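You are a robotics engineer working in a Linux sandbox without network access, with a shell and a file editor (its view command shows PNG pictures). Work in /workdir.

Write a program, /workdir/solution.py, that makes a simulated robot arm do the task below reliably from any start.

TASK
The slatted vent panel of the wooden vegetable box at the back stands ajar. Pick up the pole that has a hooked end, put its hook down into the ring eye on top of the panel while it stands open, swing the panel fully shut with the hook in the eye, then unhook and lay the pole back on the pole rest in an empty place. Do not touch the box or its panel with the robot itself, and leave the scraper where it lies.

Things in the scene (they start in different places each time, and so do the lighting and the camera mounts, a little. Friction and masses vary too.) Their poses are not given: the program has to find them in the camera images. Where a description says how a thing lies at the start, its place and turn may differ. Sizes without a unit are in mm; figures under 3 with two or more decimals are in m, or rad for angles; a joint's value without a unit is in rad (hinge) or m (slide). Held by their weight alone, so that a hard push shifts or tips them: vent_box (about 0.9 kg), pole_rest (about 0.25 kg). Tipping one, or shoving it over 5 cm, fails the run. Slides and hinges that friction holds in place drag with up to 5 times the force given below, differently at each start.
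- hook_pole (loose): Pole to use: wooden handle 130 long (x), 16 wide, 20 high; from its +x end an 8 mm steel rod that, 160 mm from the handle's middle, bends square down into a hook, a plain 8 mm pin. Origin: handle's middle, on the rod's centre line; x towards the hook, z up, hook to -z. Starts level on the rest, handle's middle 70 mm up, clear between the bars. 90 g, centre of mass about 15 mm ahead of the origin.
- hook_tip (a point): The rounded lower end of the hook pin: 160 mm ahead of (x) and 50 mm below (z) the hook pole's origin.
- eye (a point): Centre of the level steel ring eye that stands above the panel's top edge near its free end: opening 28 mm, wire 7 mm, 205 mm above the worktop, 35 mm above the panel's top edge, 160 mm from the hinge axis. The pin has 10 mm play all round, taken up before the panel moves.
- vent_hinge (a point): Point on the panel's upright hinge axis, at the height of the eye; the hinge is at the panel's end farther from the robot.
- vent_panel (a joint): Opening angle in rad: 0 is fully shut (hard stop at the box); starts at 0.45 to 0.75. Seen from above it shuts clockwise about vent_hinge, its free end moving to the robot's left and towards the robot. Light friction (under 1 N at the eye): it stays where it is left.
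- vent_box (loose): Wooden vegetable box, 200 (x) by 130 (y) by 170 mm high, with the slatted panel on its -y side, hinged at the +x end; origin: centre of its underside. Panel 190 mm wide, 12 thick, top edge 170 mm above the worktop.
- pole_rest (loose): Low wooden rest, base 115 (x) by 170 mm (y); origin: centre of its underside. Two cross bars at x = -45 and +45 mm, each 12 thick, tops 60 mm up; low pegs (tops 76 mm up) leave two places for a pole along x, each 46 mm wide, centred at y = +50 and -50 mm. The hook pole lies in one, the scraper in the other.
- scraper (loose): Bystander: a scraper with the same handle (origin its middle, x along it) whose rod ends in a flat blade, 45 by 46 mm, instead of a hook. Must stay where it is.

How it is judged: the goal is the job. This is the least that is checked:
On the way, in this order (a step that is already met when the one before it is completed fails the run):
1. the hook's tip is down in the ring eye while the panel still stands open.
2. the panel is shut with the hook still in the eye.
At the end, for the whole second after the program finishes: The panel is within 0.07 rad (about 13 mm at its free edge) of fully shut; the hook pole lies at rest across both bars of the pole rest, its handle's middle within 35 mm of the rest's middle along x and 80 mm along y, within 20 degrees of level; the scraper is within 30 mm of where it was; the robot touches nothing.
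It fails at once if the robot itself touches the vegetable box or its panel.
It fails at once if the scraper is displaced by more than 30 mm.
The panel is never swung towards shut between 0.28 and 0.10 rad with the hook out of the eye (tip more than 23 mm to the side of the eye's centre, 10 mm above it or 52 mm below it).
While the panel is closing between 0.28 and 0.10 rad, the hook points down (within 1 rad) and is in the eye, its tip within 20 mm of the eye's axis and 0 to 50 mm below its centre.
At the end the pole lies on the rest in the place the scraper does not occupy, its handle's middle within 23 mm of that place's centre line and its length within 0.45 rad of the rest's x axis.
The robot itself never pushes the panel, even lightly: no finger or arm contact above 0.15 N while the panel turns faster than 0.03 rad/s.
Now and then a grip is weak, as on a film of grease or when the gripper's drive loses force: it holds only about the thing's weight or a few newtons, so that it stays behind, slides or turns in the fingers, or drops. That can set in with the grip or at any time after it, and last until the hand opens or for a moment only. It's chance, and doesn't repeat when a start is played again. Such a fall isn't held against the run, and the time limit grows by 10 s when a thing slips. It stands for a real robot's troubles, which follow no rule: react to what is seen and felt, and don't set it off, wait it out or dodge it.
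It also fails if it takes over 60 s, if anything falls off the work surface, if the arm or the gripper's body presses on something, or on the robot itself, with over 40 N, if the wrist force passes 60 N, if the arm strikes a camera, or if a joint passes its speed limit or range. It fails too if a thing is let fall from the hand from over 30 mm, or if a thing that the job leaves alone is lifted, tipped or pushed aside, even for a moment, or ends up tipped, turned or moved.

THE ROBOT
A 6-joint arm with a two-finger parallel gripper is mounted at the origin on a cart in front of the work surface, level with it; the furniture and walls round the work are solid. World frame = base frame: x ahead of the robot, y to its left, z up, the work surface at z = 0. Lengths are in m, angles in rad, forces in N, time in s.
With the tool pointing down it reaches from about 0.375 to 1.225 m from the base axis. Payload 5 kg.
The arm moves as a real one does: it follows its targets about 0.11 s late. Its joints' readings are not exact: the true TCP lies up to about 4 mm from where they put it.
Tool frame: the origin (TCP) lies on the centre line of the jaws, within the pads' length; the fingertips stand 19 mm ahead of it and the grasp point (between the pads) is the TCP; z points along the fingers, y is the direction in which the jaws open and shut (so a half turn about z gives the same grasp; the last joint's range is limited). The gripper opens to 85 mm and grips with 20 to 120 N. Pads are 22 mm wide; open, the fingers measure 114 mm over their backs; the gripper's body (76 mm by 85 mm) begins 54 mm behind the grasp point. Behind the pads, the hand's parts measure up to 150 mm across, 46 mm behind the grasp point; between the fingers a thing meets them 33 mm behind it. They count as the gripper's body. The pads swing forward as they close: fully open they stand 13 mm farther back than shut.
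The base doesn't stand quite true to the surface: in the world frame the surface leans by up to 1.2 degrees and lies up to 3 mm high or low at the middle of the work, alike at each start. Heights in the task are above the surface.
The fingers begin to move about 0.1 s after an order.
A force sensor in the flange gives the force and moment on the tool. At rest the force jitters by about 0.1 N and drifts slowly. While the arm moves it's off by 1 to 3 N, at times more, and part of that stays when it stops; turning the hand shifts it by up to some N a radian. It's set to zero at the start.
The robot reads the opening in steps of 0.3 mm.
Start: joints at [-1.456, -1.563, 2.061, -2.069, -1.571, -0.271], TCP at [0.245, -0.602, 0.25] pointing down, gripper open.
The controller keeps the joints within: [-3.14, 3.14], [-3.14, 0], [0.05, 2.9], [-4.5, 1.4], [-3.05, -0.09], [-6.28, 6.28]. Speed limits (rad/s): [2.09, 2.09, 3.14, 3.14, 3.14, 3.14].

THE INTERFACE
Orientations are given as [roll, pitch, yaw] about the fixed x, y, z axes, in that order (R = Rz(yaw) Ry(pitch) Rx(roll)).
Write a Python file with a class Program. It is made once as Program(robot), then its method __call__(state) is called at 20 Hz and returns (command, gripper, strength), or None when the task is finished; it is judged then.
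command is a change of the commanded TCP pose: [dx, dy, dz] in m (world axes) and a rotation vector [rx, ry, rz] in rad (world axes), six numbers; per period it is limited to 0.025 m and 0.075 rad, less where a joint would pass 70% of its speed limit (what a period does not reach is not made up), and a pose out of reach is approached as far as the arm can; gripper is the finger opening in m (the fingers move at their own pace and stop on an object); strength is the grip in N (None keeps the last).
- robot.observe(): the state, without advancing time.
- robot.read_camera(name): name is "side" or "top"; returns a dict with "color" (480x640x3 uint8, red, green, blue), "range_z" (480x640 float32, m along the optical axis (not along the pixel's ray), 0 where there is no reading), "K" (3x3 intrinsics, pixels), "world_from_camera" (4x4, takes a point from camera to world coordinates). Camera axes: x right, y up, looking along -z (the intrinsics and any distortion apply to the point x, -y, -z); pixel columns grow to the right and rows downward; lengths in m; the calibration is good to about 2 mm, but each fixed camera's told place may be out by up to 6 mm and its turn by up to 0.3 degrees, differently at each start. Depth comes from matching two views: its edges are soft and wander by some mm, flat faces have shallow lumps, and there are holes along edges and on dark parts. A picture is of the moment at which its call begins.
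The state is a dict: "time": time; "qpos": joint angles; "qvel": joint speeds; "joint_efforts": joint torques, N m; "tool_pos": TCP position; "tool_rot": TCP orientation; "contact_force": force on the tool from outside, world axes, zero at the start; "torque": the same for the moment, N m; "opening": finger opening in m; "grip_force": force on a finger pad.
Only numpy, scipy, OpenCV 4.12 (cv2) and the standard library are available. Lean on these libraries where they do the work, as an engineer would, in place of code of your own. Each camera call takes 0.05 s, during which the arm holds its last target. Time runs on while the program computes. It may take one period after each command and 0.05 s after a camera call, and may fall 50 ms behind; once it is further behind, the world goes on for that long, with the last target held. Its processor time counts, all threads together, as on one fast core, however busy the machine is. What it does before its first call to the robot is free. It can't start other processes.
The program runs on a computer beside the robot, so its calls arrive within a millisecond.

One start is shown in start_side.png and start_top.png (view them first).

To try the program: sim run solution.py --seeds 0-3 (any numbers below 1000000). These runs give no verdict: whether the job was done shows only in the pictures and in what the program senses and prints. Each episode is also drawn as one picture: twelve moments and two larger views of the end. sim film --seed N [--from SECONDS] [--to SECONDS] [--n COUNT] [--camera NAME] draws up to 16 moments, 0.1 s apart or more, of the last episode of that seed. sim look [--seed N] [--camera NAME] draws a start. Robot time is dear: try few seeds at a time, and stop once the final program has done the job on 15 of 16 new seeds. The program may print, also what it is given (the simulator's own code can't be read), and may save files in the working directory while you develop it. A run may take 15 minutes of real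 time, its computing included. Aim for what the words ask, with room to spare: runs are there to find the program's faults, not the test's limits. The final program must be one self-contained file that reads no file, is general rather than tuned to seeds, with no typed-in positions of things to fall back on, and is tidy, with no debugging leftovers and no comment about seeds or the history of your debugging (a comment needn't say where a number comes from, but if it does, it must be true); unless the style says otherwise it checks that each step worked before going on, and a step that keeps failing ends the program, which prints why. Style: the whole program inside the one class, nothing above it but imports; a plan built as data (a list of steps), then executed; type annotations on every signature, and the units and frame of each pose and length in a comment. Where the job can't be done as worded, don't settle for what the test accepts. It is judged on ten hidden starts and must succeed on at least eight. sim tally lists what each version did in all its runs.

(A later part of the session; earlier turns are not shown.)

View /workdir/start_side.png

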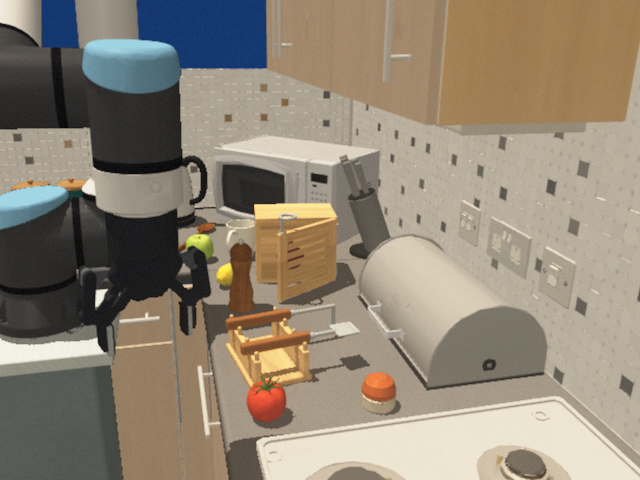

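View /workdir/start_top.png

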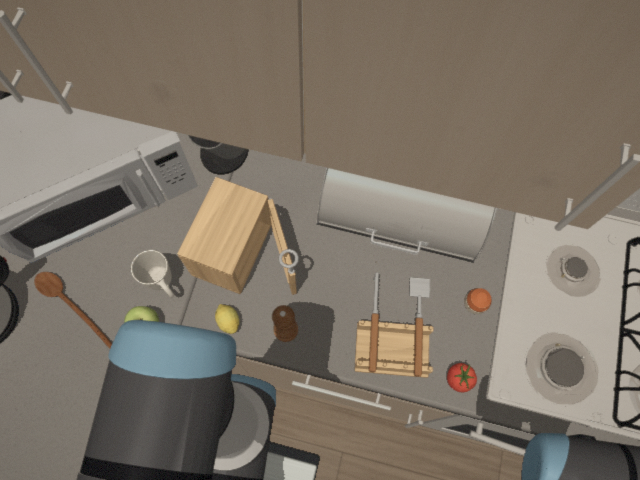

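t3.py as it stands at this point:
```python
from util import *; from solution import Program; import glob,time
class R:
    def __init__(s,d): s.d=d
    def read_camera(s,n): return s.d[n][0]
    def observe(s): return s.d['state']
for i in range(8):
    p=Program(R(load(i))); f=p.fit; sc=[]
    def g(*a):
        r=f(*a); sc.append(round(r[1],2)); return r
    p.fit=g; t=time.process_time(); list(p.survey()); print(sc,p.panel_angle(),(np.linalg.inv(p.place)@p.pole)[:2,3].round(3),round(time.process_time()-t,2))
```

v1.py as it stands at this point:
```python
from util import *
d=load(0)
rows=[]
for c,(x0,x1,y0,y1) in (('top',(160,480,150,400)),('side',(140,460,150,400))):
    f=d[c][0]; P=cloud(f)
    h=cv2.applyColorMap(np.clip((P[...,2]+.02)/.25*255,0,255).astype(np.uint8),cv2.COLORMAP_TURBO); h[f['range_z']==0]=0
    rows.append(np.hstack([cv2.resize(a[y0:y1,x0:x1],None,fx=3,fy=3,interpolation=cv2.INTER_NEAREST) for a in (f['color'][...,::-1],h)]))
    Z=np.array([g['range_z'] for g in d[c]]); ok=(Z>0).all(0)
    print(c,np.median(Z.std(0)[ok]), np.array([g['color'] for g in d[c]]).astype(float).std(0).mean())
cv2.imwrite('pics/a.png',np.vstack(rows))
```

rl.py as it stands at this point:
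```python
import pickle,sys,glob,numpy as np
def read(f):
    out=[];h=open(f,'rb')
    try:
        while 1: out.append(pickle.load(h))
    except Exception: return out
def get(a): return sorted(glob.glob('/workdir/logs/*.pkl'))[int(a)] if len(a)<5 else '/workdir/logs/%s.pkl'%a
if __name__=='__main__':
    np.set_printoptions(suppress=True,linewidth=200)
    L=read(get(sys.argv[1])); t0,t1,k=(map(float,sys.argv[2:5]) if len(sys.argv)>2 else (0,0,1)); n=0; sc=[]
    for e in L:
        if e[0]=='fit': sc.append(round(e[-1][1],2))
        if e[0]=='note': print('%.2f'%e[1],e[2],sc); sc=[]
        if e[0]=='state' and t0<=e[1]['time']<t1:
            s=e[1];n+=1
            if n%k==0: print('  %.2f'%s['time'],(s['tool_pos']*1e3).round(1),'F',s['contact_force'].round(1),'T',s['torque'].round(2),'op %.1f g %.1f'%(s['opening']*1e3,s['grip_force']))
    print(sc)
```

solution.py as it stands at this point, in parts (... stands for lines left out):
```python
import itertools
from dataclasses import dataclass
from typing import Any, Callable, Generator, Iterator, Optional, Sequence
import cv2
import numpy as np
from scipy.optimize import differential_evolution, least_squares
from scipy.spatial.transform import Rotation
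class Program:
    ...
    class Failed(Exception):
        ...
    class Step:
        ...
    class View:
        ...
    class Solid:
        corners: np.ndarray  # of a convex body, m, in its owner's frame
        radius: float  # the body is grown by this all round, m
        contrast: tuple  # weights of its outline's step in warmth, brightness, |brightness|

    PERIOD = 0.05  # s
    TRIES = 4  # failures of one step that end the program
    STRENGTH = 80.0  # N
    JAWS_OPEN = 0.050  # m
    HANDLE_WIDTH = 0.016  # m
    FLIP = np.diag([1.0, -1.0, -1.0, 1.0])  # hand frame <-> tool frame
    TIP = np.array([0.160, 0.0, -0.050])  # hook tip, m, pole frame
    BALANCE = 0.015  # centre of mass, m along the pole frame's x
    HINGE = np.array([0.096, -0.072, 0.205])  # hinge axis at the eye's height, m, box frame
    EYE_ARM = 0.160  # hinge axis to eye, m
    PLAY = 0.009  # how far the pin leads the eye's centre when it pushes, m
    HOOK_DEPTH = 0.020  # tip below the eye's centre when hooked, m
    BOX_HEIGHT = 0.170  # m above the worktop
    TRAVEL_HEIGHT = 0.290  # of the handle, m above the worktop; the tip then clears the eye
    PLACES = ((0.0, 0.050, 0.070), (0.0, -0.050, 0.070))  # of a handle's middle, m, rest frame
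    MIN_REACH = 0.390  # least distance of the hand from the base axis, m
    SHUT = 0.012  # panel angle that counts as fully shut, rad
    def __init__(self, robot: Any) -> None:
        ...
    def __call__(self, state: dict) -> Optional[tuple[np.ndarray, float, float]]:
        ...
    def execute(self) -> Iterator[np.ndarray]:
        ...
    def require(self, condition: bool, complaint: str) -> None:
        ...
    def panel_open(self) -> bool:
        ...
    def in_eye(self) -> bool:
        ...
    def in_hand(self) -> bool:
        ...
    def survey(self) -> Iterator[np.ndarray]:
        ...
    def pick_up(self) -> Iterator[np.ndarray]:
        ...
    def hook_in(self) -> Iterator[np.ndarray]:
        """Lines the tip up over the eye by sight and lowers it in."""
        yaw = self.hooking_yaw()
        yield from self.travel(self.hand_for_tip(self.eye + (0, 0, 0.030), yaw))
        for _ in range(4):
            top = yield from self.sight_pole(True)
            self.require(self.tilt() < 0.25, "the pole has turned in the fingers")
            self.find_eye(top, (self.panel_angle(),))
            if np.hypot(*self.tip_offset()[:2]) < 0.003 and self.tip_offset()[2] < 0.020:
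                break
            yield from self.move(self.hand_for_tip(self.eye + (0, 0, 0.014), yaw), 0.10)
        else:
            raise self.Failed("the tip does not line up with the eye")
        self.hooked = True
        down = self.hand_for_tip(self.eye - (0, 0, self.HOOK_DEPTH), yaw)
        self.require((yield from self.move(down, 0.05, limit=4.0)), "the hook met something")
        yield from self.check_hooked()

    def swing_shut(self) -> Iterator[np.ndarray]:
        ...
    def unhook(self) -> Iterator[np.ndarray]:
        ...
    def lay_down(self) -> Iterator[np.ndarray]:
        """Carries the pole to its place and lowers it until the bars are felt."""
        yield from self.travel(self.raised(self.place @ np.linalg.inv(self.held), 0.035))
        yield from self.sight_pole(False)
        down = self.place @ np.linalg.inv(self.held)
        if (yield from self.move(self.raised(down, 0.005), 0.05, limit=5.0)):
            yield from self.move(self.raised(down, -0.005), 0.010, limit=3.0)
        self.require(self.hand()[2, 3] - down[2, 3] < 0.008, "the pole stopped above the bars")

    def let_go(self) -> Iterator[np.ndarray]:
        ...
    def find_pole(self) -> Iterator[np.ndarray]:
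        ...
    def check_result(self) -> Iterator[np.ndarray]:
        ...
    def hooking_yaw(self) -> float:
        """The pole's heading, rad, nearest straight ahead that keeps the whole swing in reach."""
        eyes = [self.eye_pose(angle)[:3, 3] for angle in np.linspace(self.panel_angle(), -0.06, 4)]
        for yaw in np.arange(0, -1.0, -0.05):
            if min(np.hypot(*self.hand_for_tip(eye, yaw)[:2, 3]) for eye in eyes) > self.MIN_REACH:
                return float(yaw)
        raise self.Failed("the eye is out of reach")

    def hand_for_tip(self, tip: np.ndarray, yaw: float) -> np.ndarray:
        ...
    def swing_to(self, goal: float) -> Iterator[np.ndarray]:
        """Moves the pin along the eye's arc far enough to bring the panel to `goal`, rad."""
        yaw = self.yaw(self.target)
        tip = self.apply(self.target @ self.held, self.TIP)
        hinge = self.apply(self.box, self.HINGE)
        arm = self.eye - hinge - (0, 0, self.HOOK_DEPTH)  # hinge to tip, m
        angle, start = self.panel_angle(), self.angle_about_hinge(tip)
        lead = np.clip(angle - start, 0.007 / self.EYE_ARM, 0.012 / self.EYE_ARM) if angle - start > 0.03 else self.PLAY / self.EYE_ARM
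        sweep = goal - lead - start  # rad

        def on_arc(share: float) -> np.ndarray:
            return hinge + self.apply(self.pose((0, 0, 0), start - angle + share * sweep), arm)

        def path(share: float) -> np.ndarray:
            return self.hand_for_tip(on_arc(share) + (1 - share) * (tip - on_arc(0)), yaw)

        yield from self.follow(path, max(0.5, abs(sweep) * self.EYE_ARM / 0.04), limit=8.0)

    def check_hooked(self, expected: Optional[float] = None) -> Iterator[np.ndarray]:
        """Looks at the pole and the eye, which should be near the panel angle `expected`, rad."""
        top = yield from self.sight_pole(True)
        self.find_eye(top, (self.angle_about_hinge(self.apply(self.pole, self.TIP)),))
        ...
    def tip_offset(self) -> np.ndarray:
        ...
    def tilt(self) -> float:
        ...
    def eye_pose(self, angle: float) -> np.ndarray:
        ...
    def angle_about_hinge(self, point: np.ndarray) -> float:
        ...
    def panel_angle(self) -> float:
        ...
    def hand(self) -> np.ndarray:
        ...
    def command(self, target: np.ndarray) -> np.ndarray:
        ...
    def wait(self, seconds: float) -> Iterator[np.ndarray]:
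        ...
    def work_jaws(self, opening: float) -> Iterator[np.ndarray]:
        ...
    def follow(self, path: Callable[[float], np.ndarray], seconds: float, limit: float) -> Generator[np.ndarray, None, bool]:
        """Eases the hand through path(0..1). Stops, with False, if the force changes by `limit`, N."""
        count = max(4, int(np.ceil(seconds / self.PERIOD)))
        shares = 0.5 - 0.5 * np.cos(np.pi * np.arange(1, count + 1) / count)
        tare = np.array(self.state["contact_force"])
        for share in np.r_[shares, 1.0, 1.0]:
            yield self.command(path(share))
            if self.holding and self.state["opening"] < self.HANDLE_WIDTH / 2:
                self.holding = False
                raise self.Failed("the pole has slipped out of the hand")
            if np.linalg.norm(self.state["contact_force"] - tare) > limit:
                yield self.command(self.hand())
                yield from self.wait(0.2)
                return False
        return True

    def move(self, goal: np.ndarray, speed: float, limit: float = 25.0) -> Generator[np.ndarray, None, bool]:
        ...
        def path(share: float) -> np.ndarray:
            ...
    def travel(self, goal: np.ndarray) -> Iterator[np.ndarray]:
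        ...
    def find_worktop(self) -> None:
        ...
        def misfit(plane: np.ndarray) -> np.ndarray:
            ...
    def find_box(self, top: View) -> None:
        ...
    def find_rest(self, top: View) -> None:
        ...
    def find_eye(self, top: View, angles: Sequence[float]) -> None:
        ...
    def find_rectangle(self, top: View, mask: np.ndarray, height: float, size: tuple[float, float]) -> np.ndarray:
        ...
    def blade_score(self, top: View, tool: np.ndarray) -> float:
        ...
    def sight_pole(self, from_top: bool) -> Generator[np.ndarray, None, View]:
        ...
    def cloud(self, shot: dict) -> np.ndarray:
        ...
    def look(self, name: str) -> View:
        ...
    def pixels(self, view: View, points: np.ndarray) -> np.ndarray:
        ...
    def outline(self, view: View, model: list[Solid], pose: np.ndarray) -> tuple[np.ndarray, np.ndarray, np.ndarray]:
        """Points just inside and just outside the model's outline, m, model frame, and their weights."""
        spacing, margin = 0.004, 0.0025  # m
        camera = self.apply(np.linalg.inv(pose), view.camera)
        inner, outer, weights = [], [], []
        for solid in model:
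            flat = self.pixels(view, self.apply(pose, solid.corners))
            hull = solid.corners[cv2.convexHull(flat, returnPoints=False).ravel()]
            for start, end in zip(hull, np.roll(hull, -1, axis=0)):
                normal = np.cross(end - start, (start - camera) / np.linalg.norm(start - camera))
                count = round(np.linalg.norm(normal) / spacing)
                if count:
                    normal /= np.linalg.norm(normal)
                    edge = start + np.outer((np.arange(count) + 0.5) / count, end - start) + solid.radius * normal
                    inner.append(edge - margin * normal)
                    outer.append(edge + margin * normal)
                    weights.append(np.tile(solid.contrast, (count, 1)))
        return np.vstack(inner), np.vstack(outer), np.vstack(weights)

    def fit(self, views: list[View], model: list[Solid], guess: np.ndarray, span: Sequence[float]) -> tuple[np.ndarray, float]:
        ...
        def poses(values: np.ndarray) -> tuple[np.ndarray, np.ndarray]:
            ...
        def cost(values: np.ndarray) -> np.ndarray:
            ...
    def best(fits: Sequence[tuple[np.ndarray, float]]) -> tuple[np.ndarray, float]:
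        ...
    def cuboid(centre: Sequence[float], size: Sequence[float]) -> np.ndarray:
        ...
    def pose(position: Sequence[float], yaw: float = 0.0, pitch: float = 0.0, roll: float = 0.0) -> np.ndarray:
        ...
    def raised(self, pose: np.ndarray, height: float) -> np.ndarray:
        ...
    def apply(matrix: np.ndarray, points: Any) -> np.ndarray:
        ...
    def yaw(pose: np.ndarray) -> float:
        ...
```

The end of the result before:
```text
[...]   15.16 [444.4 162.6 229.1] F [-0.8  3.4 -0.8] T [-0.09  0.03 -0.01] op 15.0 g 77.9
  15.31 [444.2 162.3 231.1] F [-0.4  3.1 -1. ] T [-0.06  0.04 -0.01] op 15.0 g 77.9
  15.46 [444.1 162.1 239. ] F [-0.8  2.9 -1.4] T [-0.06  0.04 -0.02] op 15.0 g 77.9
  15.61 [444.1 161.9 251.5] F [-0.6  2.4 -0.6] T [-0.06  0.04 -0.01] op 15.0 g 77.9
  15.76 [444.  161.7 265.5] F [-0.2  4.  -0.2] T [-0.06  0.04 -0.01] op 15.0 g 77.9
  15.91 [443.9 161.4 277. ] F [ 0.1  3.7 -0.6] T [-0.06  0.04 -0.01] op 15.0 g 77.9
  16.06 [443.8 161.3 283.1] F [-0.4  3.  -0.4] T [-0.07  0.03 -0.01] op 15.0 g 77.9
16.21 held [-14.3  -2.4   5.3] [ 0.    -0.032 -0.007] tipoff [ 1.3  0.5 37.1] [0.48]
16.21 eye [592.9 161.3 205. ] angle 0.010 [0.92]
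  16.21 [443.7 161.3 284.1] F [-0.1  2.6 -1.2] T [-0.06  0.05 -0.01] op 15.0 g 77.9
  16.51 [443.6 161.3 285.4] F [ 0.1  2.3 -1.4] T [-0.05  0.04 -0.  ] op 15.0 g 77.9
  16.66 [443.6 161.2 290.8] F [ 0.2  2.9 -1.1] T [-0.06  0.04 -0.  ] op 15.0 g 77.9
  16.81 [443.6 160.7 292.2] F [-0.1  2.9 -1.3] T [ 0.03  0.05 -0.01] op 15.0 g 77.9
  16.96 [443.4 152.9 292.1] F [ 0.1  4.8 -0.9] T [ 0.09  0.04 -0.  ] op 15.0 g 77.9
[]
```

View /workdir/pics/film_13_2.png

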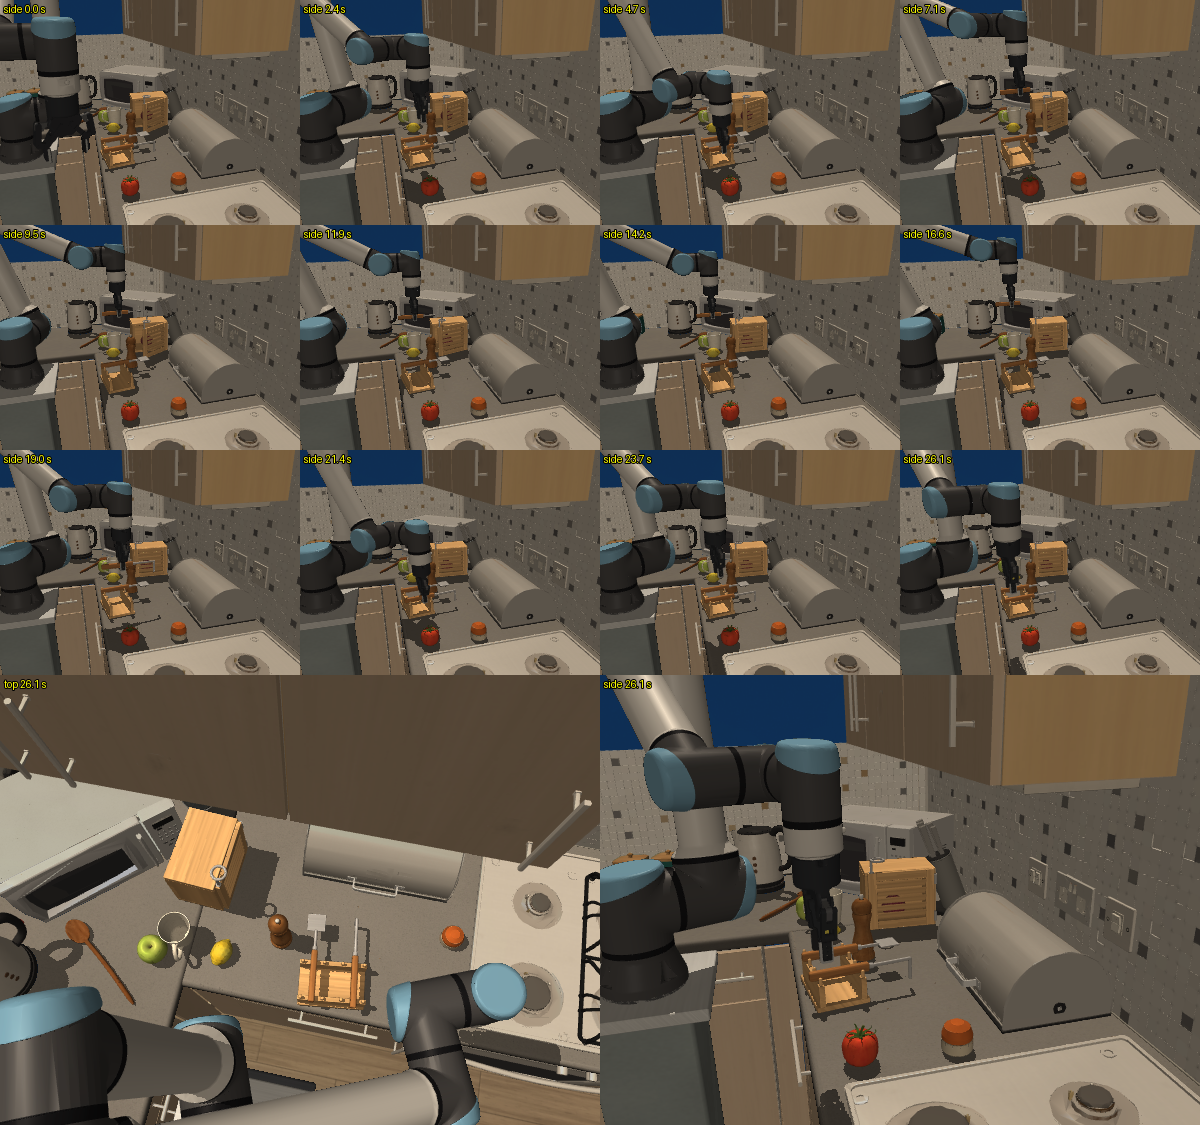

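```bash
cd /workdir; cat > ov.py <<'E'
from rl import *; import cv2
from solution import Program
class R:
    def observe(s): return {}
p=Program(R())
L=read(get(sys.argv[1])); last={}; tiles=[]
t0,t1=(map(float,sys.argv[2:4]) if len(sys.argv)>2 else (1,99))
for e in L:
    if e[0]=='shot': last[e[1]]=e[3]
    if e[0]=='fit' and len(e[4])in(3,4,5) and t0<e[1]<t1:
        _,t,Ps,cs,mod,guess,span,(T,q)=e
        for P,c in zip(Ps,cs):
            n='top' if c[2]>1 else 'side'; v=p.View(c,P,None,None); s=3
            im=cv2.resize(last[n]['color'][...,::-1],None,fx=s,fy=s,interpolation=cv2.INTER_CUBIC)
            a,b,_=p.outline(v,[p.Solid(*m) for m in mod],T)
            for u in p.pixels(v,p.apply(T,(a+b)/2)): cv2.circle(im,tuple(((u+.5)*s-.5).round().astype(int).tolist()),1,(0,255,0),-1)
            u=p.pixels(v,p.apply(T,[.05,0,0]))*s
            im=cv2.getRectSubPix(im,(480,400),tuple(map(float,u)));cv2.putText(im,'%.1f %s %.2f'%(t,n,q),(5,20),0,.7,(0,255,255),2);tiles.append(im)
tiles=tiles[:16]
while len(tiles)%4: tiles.append(tiles[0]*0)
cv2.imwrite('pics/a.png',np.vstack([np.hstack(tiles[i:i+4]) for i in range(0,len(tiles),4)]))
E
python3 ov.py -1
```

View /workdir/pics/a.png

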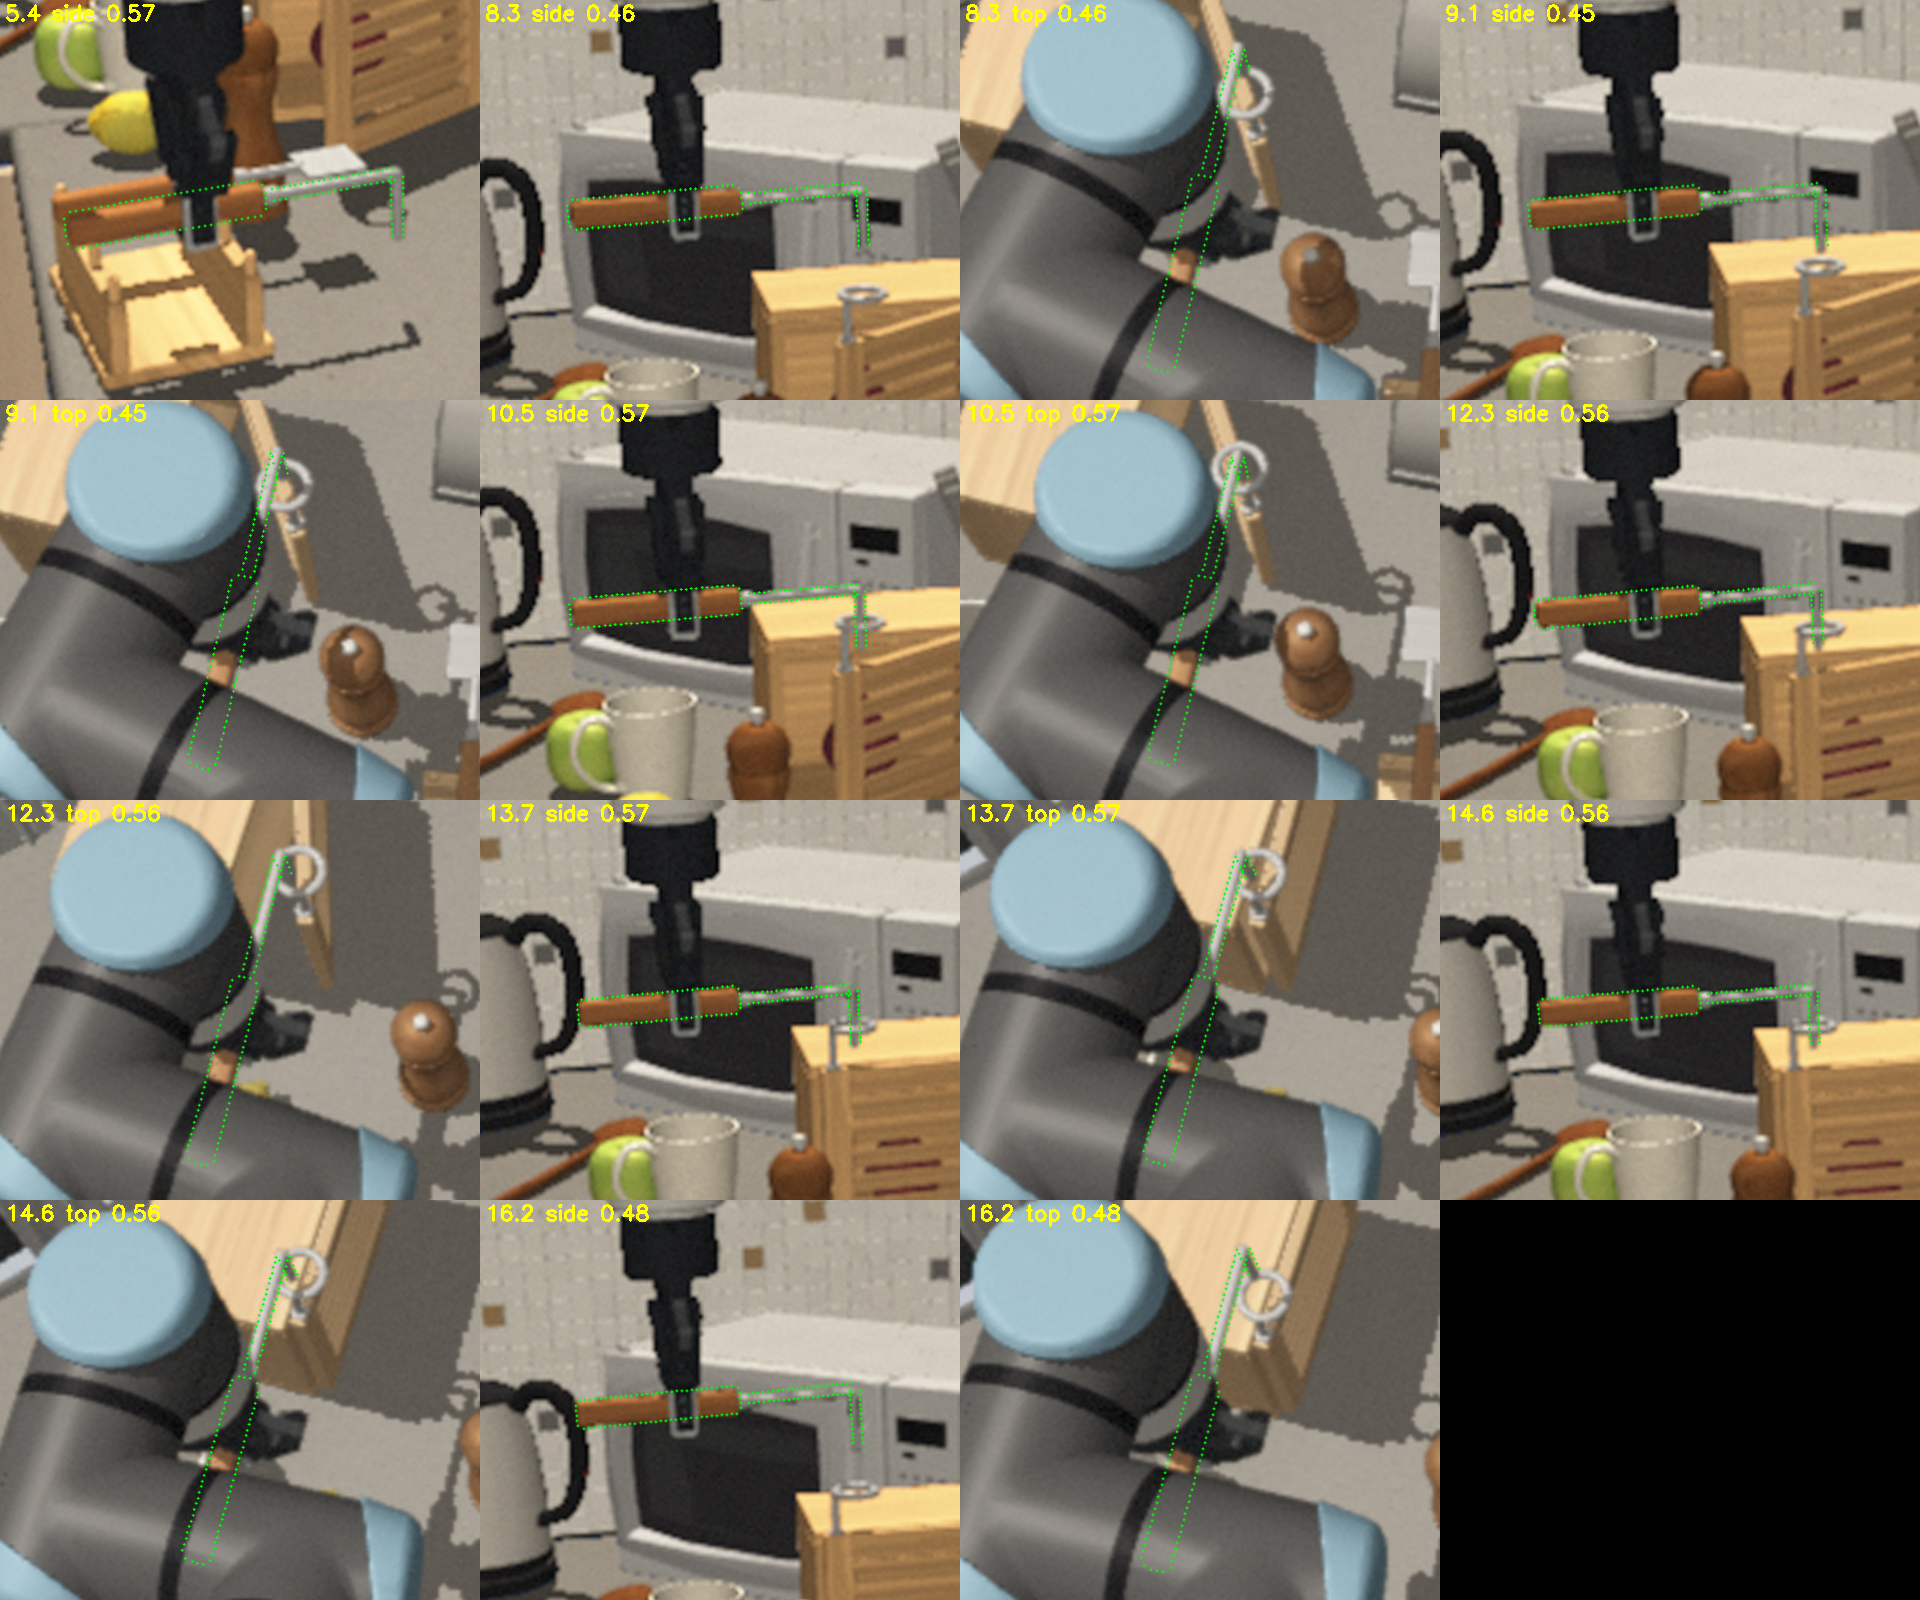

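```bash
cd /workdir; python3 - <<'E'
s=open('solution.py').read()
def rep(a,b):
    global s
    assert s.count(a)==1,(s.count(a),a); s=s.replace(a,b)
rep("""        return np.vstack(inner), np.vstack(outer), np.vstack(weights)
""","""        inner, outer, weights = np.vstack(inner), np.vstack(outer), np.vstack(weights)
        placed = self.apply(pose, inner)
        seen = cv2.remap(view.points, self.pixels(view, placed)[None], None, cv2.INTER_NEAREST)[0]
        hidden = np.linalg.norm(placed - view.camera, axis=1) - np.linalg.norm(seen - view.camera, axis=1) > 0.080
        shown = ~hidden | (hidden.mean() > 0.85)
        return inner[shown], outer[shown], weights[shown]
""")
rep("np.arange(0, -1.0, -0.05)","np.arange(-0.2, -1.0, -0.05)")
rep("""        tare = np.array(self.state["contact_force"])
""","""        force, torque = np.array(self.state["contact_force"]), np.array(self.state["torque"])
""")
rep("""            if np.linalg.norm(self.state["contact_force"] - tare) > limit:
""","""            by_force = np.linalg.norm(self.state["contact_force"] - force) - self.FORCE_NOISE
            by_torque = np.linalg.norm(self.state["torque"] - torque) / self.TIP[0]
            if max(by_force, by_torque) > limit:
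""")
rep("    STRENGTH = 80.0  # N\n","    STRENGTH = 80.0  # N\n    FORCE_NOISE = 3.0  # the wrist sensor's error while the arm moves, N\n")
rep("limit=4.0)), \"the hook met","limit=2.0)), \"the hook met")
rep("0.05, limit=5.0)):","0.05, limit=3.0)):")
rep("0.010, limit=3.0)","0.010, limit=1.0)")
rep("/ 0.04), limit=8.0)","/ 0.04), limit=12.0)")
open('solution.py','w').write(s)
E
sed -i "s/    def _note(self,t)/    def survey(self):\n        yield from super().survey()\n        self._note('scene box %s rest %s pole %s'%(self.box[:2,3].round(3),self.rest[:2,3].round(3),self.pole[:2,3].round(3)))\n    def _note(self,t)/" logwrap.txt
cat > summ.py <<'E'
from rl import *
np.set_printoptions(suppress=True,linewidth=200)
for f in sorted(glob.glob('/workdir/logs/*.pkl'))[-int(sys.argv[1]):]:
    L=read(f); S=[e for e in L if e[0]=='state']; g=np.array([e[1]['grip_force'] for e in S if e[2] is not None and e[2][1]==0][8:]); o=np.array([e[1]['opening'] for e in S if e[2] is not None and e[2][1]==0][8:])
    print(f,'t %.1f grip %.1f-%.1f open %.1f-%.1f'%(S[-1][1]['time'],g.min(),g.max(),o.min()*1e3,o.max()*1e3))
    print('  ',[e[2] for e in L if e[0]=='note' and 'scene' in e[2]])
    print('   held',' '.join(e[2].split('tipoff')[0][5:].replace('  ',' ') for e in L if e[0]=='note' and 'held' in e[2]))
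    print('   ang',[e[2].split()[-1] for e in L if e[0]=='note' and 'angle' in e[2]])
    print('   pole q',[round(e[-1][1],2) for e in L if e[0]=='fit' and len(e[4])==3],'ring q',[round(e[-1][1],2) for e in L if e[0]=='fit' and len(e[4])==16])
E
OMP_NUM_THREADS=1 python3 t3.py; rm logs/*; cat solution.py logwrap.txt > dev.py; sim run dev.py --seeds 4-11 | grep -v drawn; python3 summ.py 8
```

```text
[0.75, 0.94, 0.66, 0.31, 0.79, 0.61, 0.54, 0.69, 0.74, 0.04] 0.452546675478466 [0.003 0.001] 0.5
[0.74, 0.88, 0.88, 0.11, 0.87, 0.64, 0.67, 0.53, 0.09, 0.72] 0.4995959252677027 [-0.007 -0.   ] 0.47
[0.83, 0.77, 0.95, 0.3, 0.78, 0.63, 0.52, 0.65, 0.68, 0.08] 0.5832830850272404 [-0.003  0.001] 0.39
[0.78, 0.8, 0.58, 0.18, 0.79, 0.58, 0.54, 0.69, 0.66, 0.05] 0.4649584608040205 [0.001 0.001] 0.48
[0.67, 0.17, 0.84, 0.84, 0.83, 0.5, 0.58, 0.73, 0.72, 0.05] 0.7098099696743652 [-0.001  0.001] 0.42
[0.67, 0.26, 0.89, 0.89, 0.82, 0.45, 0.72, 0.57, 0.12, 0.81] 0.6480276511659291 [0.001 0.   ] 0.45
[0.68, 0.22, 0.61, 0.87, 0.81, 0.51, 0.7, 0.51, 0.05, 0.83] 0.7341173824864273 [0.008 0.   ] 0.4
[0.79, 0.82, 0.8, 0.13, 0.81, 0.63, 0.56, 0.68, 0.73, 0.07] 0.4794910186189511 [-0.002  0.   ] 0.41
seed 4: ran (28.05 s, 0.7 s of it while the program computed)
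  peaks (forces smoothed over 0.04 s; joint_speed as a share of its limit): {'wrist_N': 14.02, 'joint_speed': 0.39}
  printed:
    /workdir/logs/1799219170_4cef.pkl
    Done: panel at 0.006 rad, pole back on the rest.
    lie [-0.0028 -0.0008  0.    ]
seed 5: ran (27.02 s, 0.57 s of it while the program computed)
  peaks (forces smoothed over 0.04 s; joint_speed as a share of its limit): {'wrist_N': 6.91, 'joint_speed': 0.35}
  printed:
    /workdir/logs/1799219170_ec63.pkl
    Done: panel at 0.006 rad, pole back on the rest.
    lie [-0.0016 -0.0032  0.    ]
seed 6: ran (27.49 s, 0.74 s of it while the program computed)
  peaks (forces smoothed over 0.04 s; joint_speed as a share of its limit): {'wrist_N': 20.6, 'joint_speed': 0.51}
  printed:
    /workdir/logs/1799219170_d4a0.pkl
    Done: panel at 0.012 rad, pole back on the rest.
    lie [ 0.0002 -0.0049  0.    ]
seed 7: ran (26.09 s, 0.74 s of it while the program computed)
  peaks (forces smoothed over 0.04 s; joint_speed as a share of its limit): {'wrist_N': 5.93, 'joint_speed': 0.39}
  printed:
    /workdir/logs/1799219170_6d1c.pkl
    Done: panel at 0.008 rad, pole back on the rest.
    lie [-0.0001 -0.0022  0.    ]
seed 8: ran (26.47 s, 0.57 s of it while the program computed)
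  peaks (forces smoothed over 0.04 s; joint_speed as a share of its limit): {'wrist_N': 6.26, 'joint_speed': 0.38}
  printed:
    /workdir/logs/1799219262_b1ba.pkl
    Done: panel at 0.005 rad, pole back on the rest.
    lie [-0.0001 -0.0055  0.    ]
seed 9: ran (33.24 s, 0.64 s of it while the program computed)
  peaks (forces smoothed over 0.04 s; joint_speed as a share of its limit): {'wrist_N': 8.67, 'joint_speed': 0.38}
  printed:
    /workdir/logs/1799219265_8bb4.pkl
    5.6 s, hook in: the pole has slipped out of the hand
    8.5 s, check result: the panel is still open
    Done: panel at 0.010 rad, pole back on the rest.
    lie [-0.0016 -0.0003  0.    ]
seed 10: ran (27.29 s, 0.64 s of it while the program computed)
  peaks (forces smoothed over 0.04 s; joint_speed as a share of its limit): {'wrist_N': 17.59, 'joint_speed': 0.34}
  printed:
    /workdir/logs/1799219266_10d9.pkl
    Done: panel at -0.002 rad, pole back on the rest.
    lie [-0.0006 -0.0012  0.    ]
seed 11: ran (26.11 s, 0.56 s of it while the program computed)
  peaks (forces smoothed over 0.04 s; joint_speed as a share of its limit): {'wrist_N': 8.15, 'joint_speed': 0.35}
  printed:
    /workdir/logs/1799219266_cfd5.pkl
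    Done: panel at 0.005 rad, pole back on the rest.
    lie [-0.0034 -0.0045  0.    ]
8 run
/workdir/logs/1799219170_4cef.pkl t 26.6 grip 77.8-80.4 open 15.0-15.0
   ['scene box [0.56  0.222] rest [ 0.443 -0.199] pole [ 0.447 -0.248]']
   held [-10.7  0.  2.3] [-0.  -0.001 0.  ]  [-8.3 -2.7 4.9] [ 0.  -0.014 -0.006]  [-8.2 -2.9 4.7] [-0.  -0.014 -0.003]  [-8.7 -2.4 4.3] [-0.  -0.012 -0.002]  [-8.1 -2.2 5. ] [ 0.  -0.019 -0.016]  [-7.9 -1.6 4.9] [ 0.  -0.02 -0.021]  [-8.1 -2.  5.3] [ 0.  -0.017 -0.016]  [-7.6 -2.7 5.1] [-0.  -0.013 -0.004]  [-10.8  0.  1.8] [-0.  -0.004 0.  ] 
   ang ['0.710', '0.709', '0.707', '0.713', '0.323', '0.050', '-0.000', '0.001', '0.006']
   pole q [0.58, 0.72, 0.65, 0.76, 0.77, 0.8, 0.83, 0.76, 0.79, 0.73, 0.57, 0.73] ring q [0.18, 0.84, 0.84, 0.83, 0.73, 0.78, 0.71, 0.94, 0.94, 0.94, 0.95, 0.96, 0.53, 0.22, 0.18, 0.17, 0.02]
/workdir/logs/1799219170_6d1c.pkl t 24.7 grip 77.8-78.2 open 15.0-15.0
   ['scene box [0.54  0.174] rest [ 0.452 -0.211] pole [ 0.455 -0.26 ]']
   held [-14.7 -0.  4.7] [0.  0.007 0.  ]  [-13.8  0.9  4.5] [-0.  -0.015 -0.009]  [-13.1  0.2  4.7] [-0.  -0.012 0.001]  [-13.7  0.3  4.7] [-0.  -0.018 -0.005]  [-12.8  0.1  4.9] [-0.  -0.016 -0.001]  [-13.2  1.1  4.8] [-0.  -0.017 -0.014]  [-12.9  0.6  5. ] [-0.  -0.017 -0.011]  [-13.5  0.1  4.9] [-0.  -0.012 0.001]  [-13.7  0.  7.6] [-0.   0.045 0.  ] 
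   ang ['0.478', '0.479', '0.477', '0.480', '0.320', '0.048', '-0.001', '0.009', '0.008']
   pole q [0.56, 0.68, 0.6, 0.72, 0.76, 0.75, 0.78, 0.76, 0.79, 0.73, 0.62, 0.65] ring q [0.82, 0.79, 0.15, 0.81, 0.73, 0.79, 0.72, 0.81, 0.97, 0.97, 0.97, 0.99, 0.55, 0.31, 0.17, 0.03, 0.03]
/workdir/logs/1799219170_d4a0.pkl t 26.1 grip 77.8-81.5 open 15.0-15.0
   ['scene box [0.544 0.19 ] rest [ 0.428 -0.231] pole [ 0.43 -0.18]']
   held [-9.2 -0.  5.7] [-0.   0.009 -0.  ]  [-7.8 -0.3 3.1] [-0.  -0.017 -0.003]  [-6.7 -0.6 3.5] [-0.  -0.011 -0.001]  [-7.8 -0.6 3.3] [-0.  -0.009 0.001]  [-7.1 0.  3.2] [-0.  -0.017 -0.006]  [-6.6 -0.8 3.8] [-0.  -0.012 -0.002]  [-6.3 0.3 3.4] [-0.  -0.012 -0.006]  [-7.2 -0.3 4. ] [-0.  -0.005 0.002]  [-10.4  0.  4.1] [-0.  -0.003 -0.  ] 
   ang ['0.735', '0.736', '0.735', '0.740', '0.329', '0.043', '-0.001', '0.006', '0.012']
   pole q [0.7, 0.51, 0.63, 0.74, 0.75, 0.77, 0.81, 0.77, 0.78, 0.74, 0.66, 0.69] ring q [0.23, 0.59, 0.86, 0.81, 0.77, 0.8, 0.72, 0.87, 0.94, 0.93, 0.95, 0.97, 0.6, 0.31, 0.15, 0.08, 0.03]
/workdir/logs/1799219170_ec63.pkl t 25.6 grip 77.8-79.3 open 15.0-15.0
   ['scene box [0.61  0.162] rest [ 0.429 -0.291] pole [ 0.426 -0.241]']
   held [-13.  0.  1.3] [-0.  -0.014 0.  ]  [-12.1 -2.9  3.3] [ 0.  -0.017 -0.001]  [-11.7 -3.7  3.9] [-0.  -0.011 0.006]  [-11.6 -4.2  3.6] [-0.  -0.005 0.004]  [-11.5 -1.7  3.3] [-0.  -0.019 -0.009]  [-11.8 -1.4  3.7] [ 0.  -0.016 -0.016]  [-11.  -1.4  3.4] [ 0.  -0.02 -0.013]  [-11.4 -1.6  3.4] [ 0.  -0.02 -0.01]  [-13.4  0.  1. ] [-0.  -0.018 -0.  ] 
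   ang ['0.649', '0.655', '0.654', '0.652', '0.326', '0.043', '0.000', '0.005', '0.006']
   pole q [0.72, 0.57, 0.75, 0.69, 0.67, 0.77, 0.79, 0.76, 0.76, 0.73, 0.78, 0.72] ring q [0.25, 0.89, 0.89, 0.82, 0.74, 0.71, 0.79, 0.91, 0.95, 0.94, 0.9, 0.97, 0.29, 0.28, 0.14, 0.03, 0.02]
/workdir/logs/1799219262_b1ba.pkl t 25.0 grip 77.8-79.0 open 15.0-15.0
   ['scene box [0.597 0.16 ] rest [ 0.426 -0.168] pole [ 0.429 -0.118]']
   held [-8.1 0.  1.5] [-0.  -0.002 -0.  ]  [-6.8 -5.5 4.1] [-0.  -0.015 0.005]  [-6.5 -5.8 4.1] [ 0.  -0.016 -0.007]  [-6.6 -5.9 3.9] [ 0.  -0.008 -0.003]  [-6.2 -5.5 3.7] [ 0.  -0.012 -0.004]  [-5.9 -5.1 3.9] [ 0.  -0.015 -0.009]  [-5.8 -5.3 4. ] [ 0.  -0.013 -0.009]  [-5.8 -5.4 3.9] [ 0.  -0.013 0.003]  [-8.1 0.  2.5] [-0.   0.014 0.  ] 
   ang ['0.731', '0.737', '0.738', '0.730', '0.325', '0.046', '0.000', '0.011', '0.005']
   pole q [0.79, 0.62, 0.73, 0.79, 0.75, 0.8, 0.81, 0.83, 0.8, 0.8, 0.73, 0.77] ring q [0.19, 0.78, 0.93, 0.84, 0.68, 0.75, 0.83, 0.92, 0.95, 0.95, 0.89, 0.97, 0.31, 0.3, 0.14, 0.07, 0.02]
/workdir/logs/1799219265_8bb4.pkl t 31.8 grip 0.0-79.7 open 9.0-50.0
   ['scene box [0.64  0.189] rest [ 0.426 -0.128] pole [ 0.418 -0.177]']
   held [-8.3 0. 16.9] [ 0.  -0.02 -0. ]  [-14.1  0.  4. ] [-0.  -0.014 -0.  ]  [-12.8  0.6  5.2] [-0.  -0.004 0.005]  [-12.8  0.8  5.1] [-0.  -0.007 0.002]  [-12.8  1.6  4.5] [-0.   0.001 -0.003]  [-13.  0.6  6. ] [-0.  -0.004 -0.003]  [-12.2  1.  5.3] [-0.  -0.004 -0.001]  [-13.2  2.3  5.1] [ 0.  -0.007 -0.019]  [-12.4  0.9  5.5] [-0.  -0.01 -0.002]  [-13.6 -0.  7.9] [ 0.  -0.004 -0.  ] 
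   ang ['0.643', '0.643', '0.642', '0.648', '0.645', '0.321', '0.048', '-0.002', '0.007', '0.010']
   pole q [0.56, 0.71, 0.43, 0.71, 0.55, 0.69, 0.73, 0.77, 0.79, 0.81, 0.8, 0.7, 0.58, 0.71] ring q [0.33, 0.89, 0.89, 0.79, 0.15, 0.17, 0.28, 0.34, 0.89, 0.89, 0.81, 0.81, 0.76, 0.93, 0.96, 0.96, 0.97, 0.98, 0.62, 0.19, 0.16, 0.16, 0.02]
/workdir/logs/1799219266_10d9.pkl t 25.9 grip 77.8-80.9 open 15.0-15.0
   ['scene box [0.594 0.125] rest [ 0.413 -0.284] pole [ 0.413 -0.334]']
   held [-14.1  0.  6.3] [-0.   0.002 -0.  ]  [-12.  0.3  5.7] [-0.  -0.01 -0.006]  [-12.3  0.  5.9] [ 0.  -0.009 -0.014]  [-11.7 -0.1  5.9] [ 0.  -0.009 -0.008]  [-12.2 -0.5  6. ] [-0.  -0.006 -0.005]  [-12.  -0.5  6.1] [-0.  -0.002 0.  ]  [-11.8 -1.  6.3] [-0.  -0.011 0.002]  [-11.3 -1.1  6.5] [-0.  -0.005 0.003]  [-11.8  0.2  6. ] [-0.  -0.005 -0.004]  [-14.5  0.  5.6] [-0.  -0.001 0.  ] 
   ang ['0.655', '0.661', '0.658', '0.659', '0.655', '0.324', '0.045', '0.003', '-0.002', '-0.002']
   pole q [0.47, 0.61, 0.66, 0.72, 0.74, 0.75, 0.8, 0.83, 0.8, 0.79, 0.78, 0.6, 0.6] ring q [0.25, 0.88, 0.88, 0.84, 0.73, 0.71, 0.72, 0.78, 0.85, 0.94, 0.95, 0.91, 0.98, 0.26, 0.23, 0.11, 0.03, 0.03]
/workdir/logs/1799219266_cfd5.pkl t 24.7 grip 77.8-79.4 open 15.0-15.0
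   ['scene box [0.614 0.138] rest [ 0.422 -0.218] pole [ 0.417 -0.267]']
   held [-12.6  0.  2. ] [-0.  -0.004 0.  ]  [-10.8 -4.5  3.7] [-0.  -0.017 0.012]  [-12.  -4.9  3.8] [ 0.  -0.013 0.  ]  [-12.6 -4.5  3.6] [ 0.  -0.004 0.002]  [-12.7 -4.4  3.6] [ 0.  -0.011 0.012]  [-11.5 -4.7  4.6] [ 0.  -0.006 0.002]  [-11.4 -4.3  3.5] [ 0.  -0.01 -0.001]  [-12.2 -4.5  4. ] [ 0.  -0.012 -0.005]  [-12.1 -0.  4.5] [-0.   0.018 0.  ] 
   ang ['0.617', '0.620', '0.625', '0.620', '0.324', '0.049', '-0.002', '0.003', '0.005']
   pole q [0.5, 0.68, 0.61, 0.7, 0.73, 0.8, 0.83, 0.78, 0.77, 0.69, 0.58, 0.68] ring q [0.41, 0.95, 0.78, 0.77, 0.78, 0.77, 0.84, 0.91, 0.95, 0.95, 0.89, 0.98, 0.5, 0.25, 0.13, 0.09, 0.1]
```

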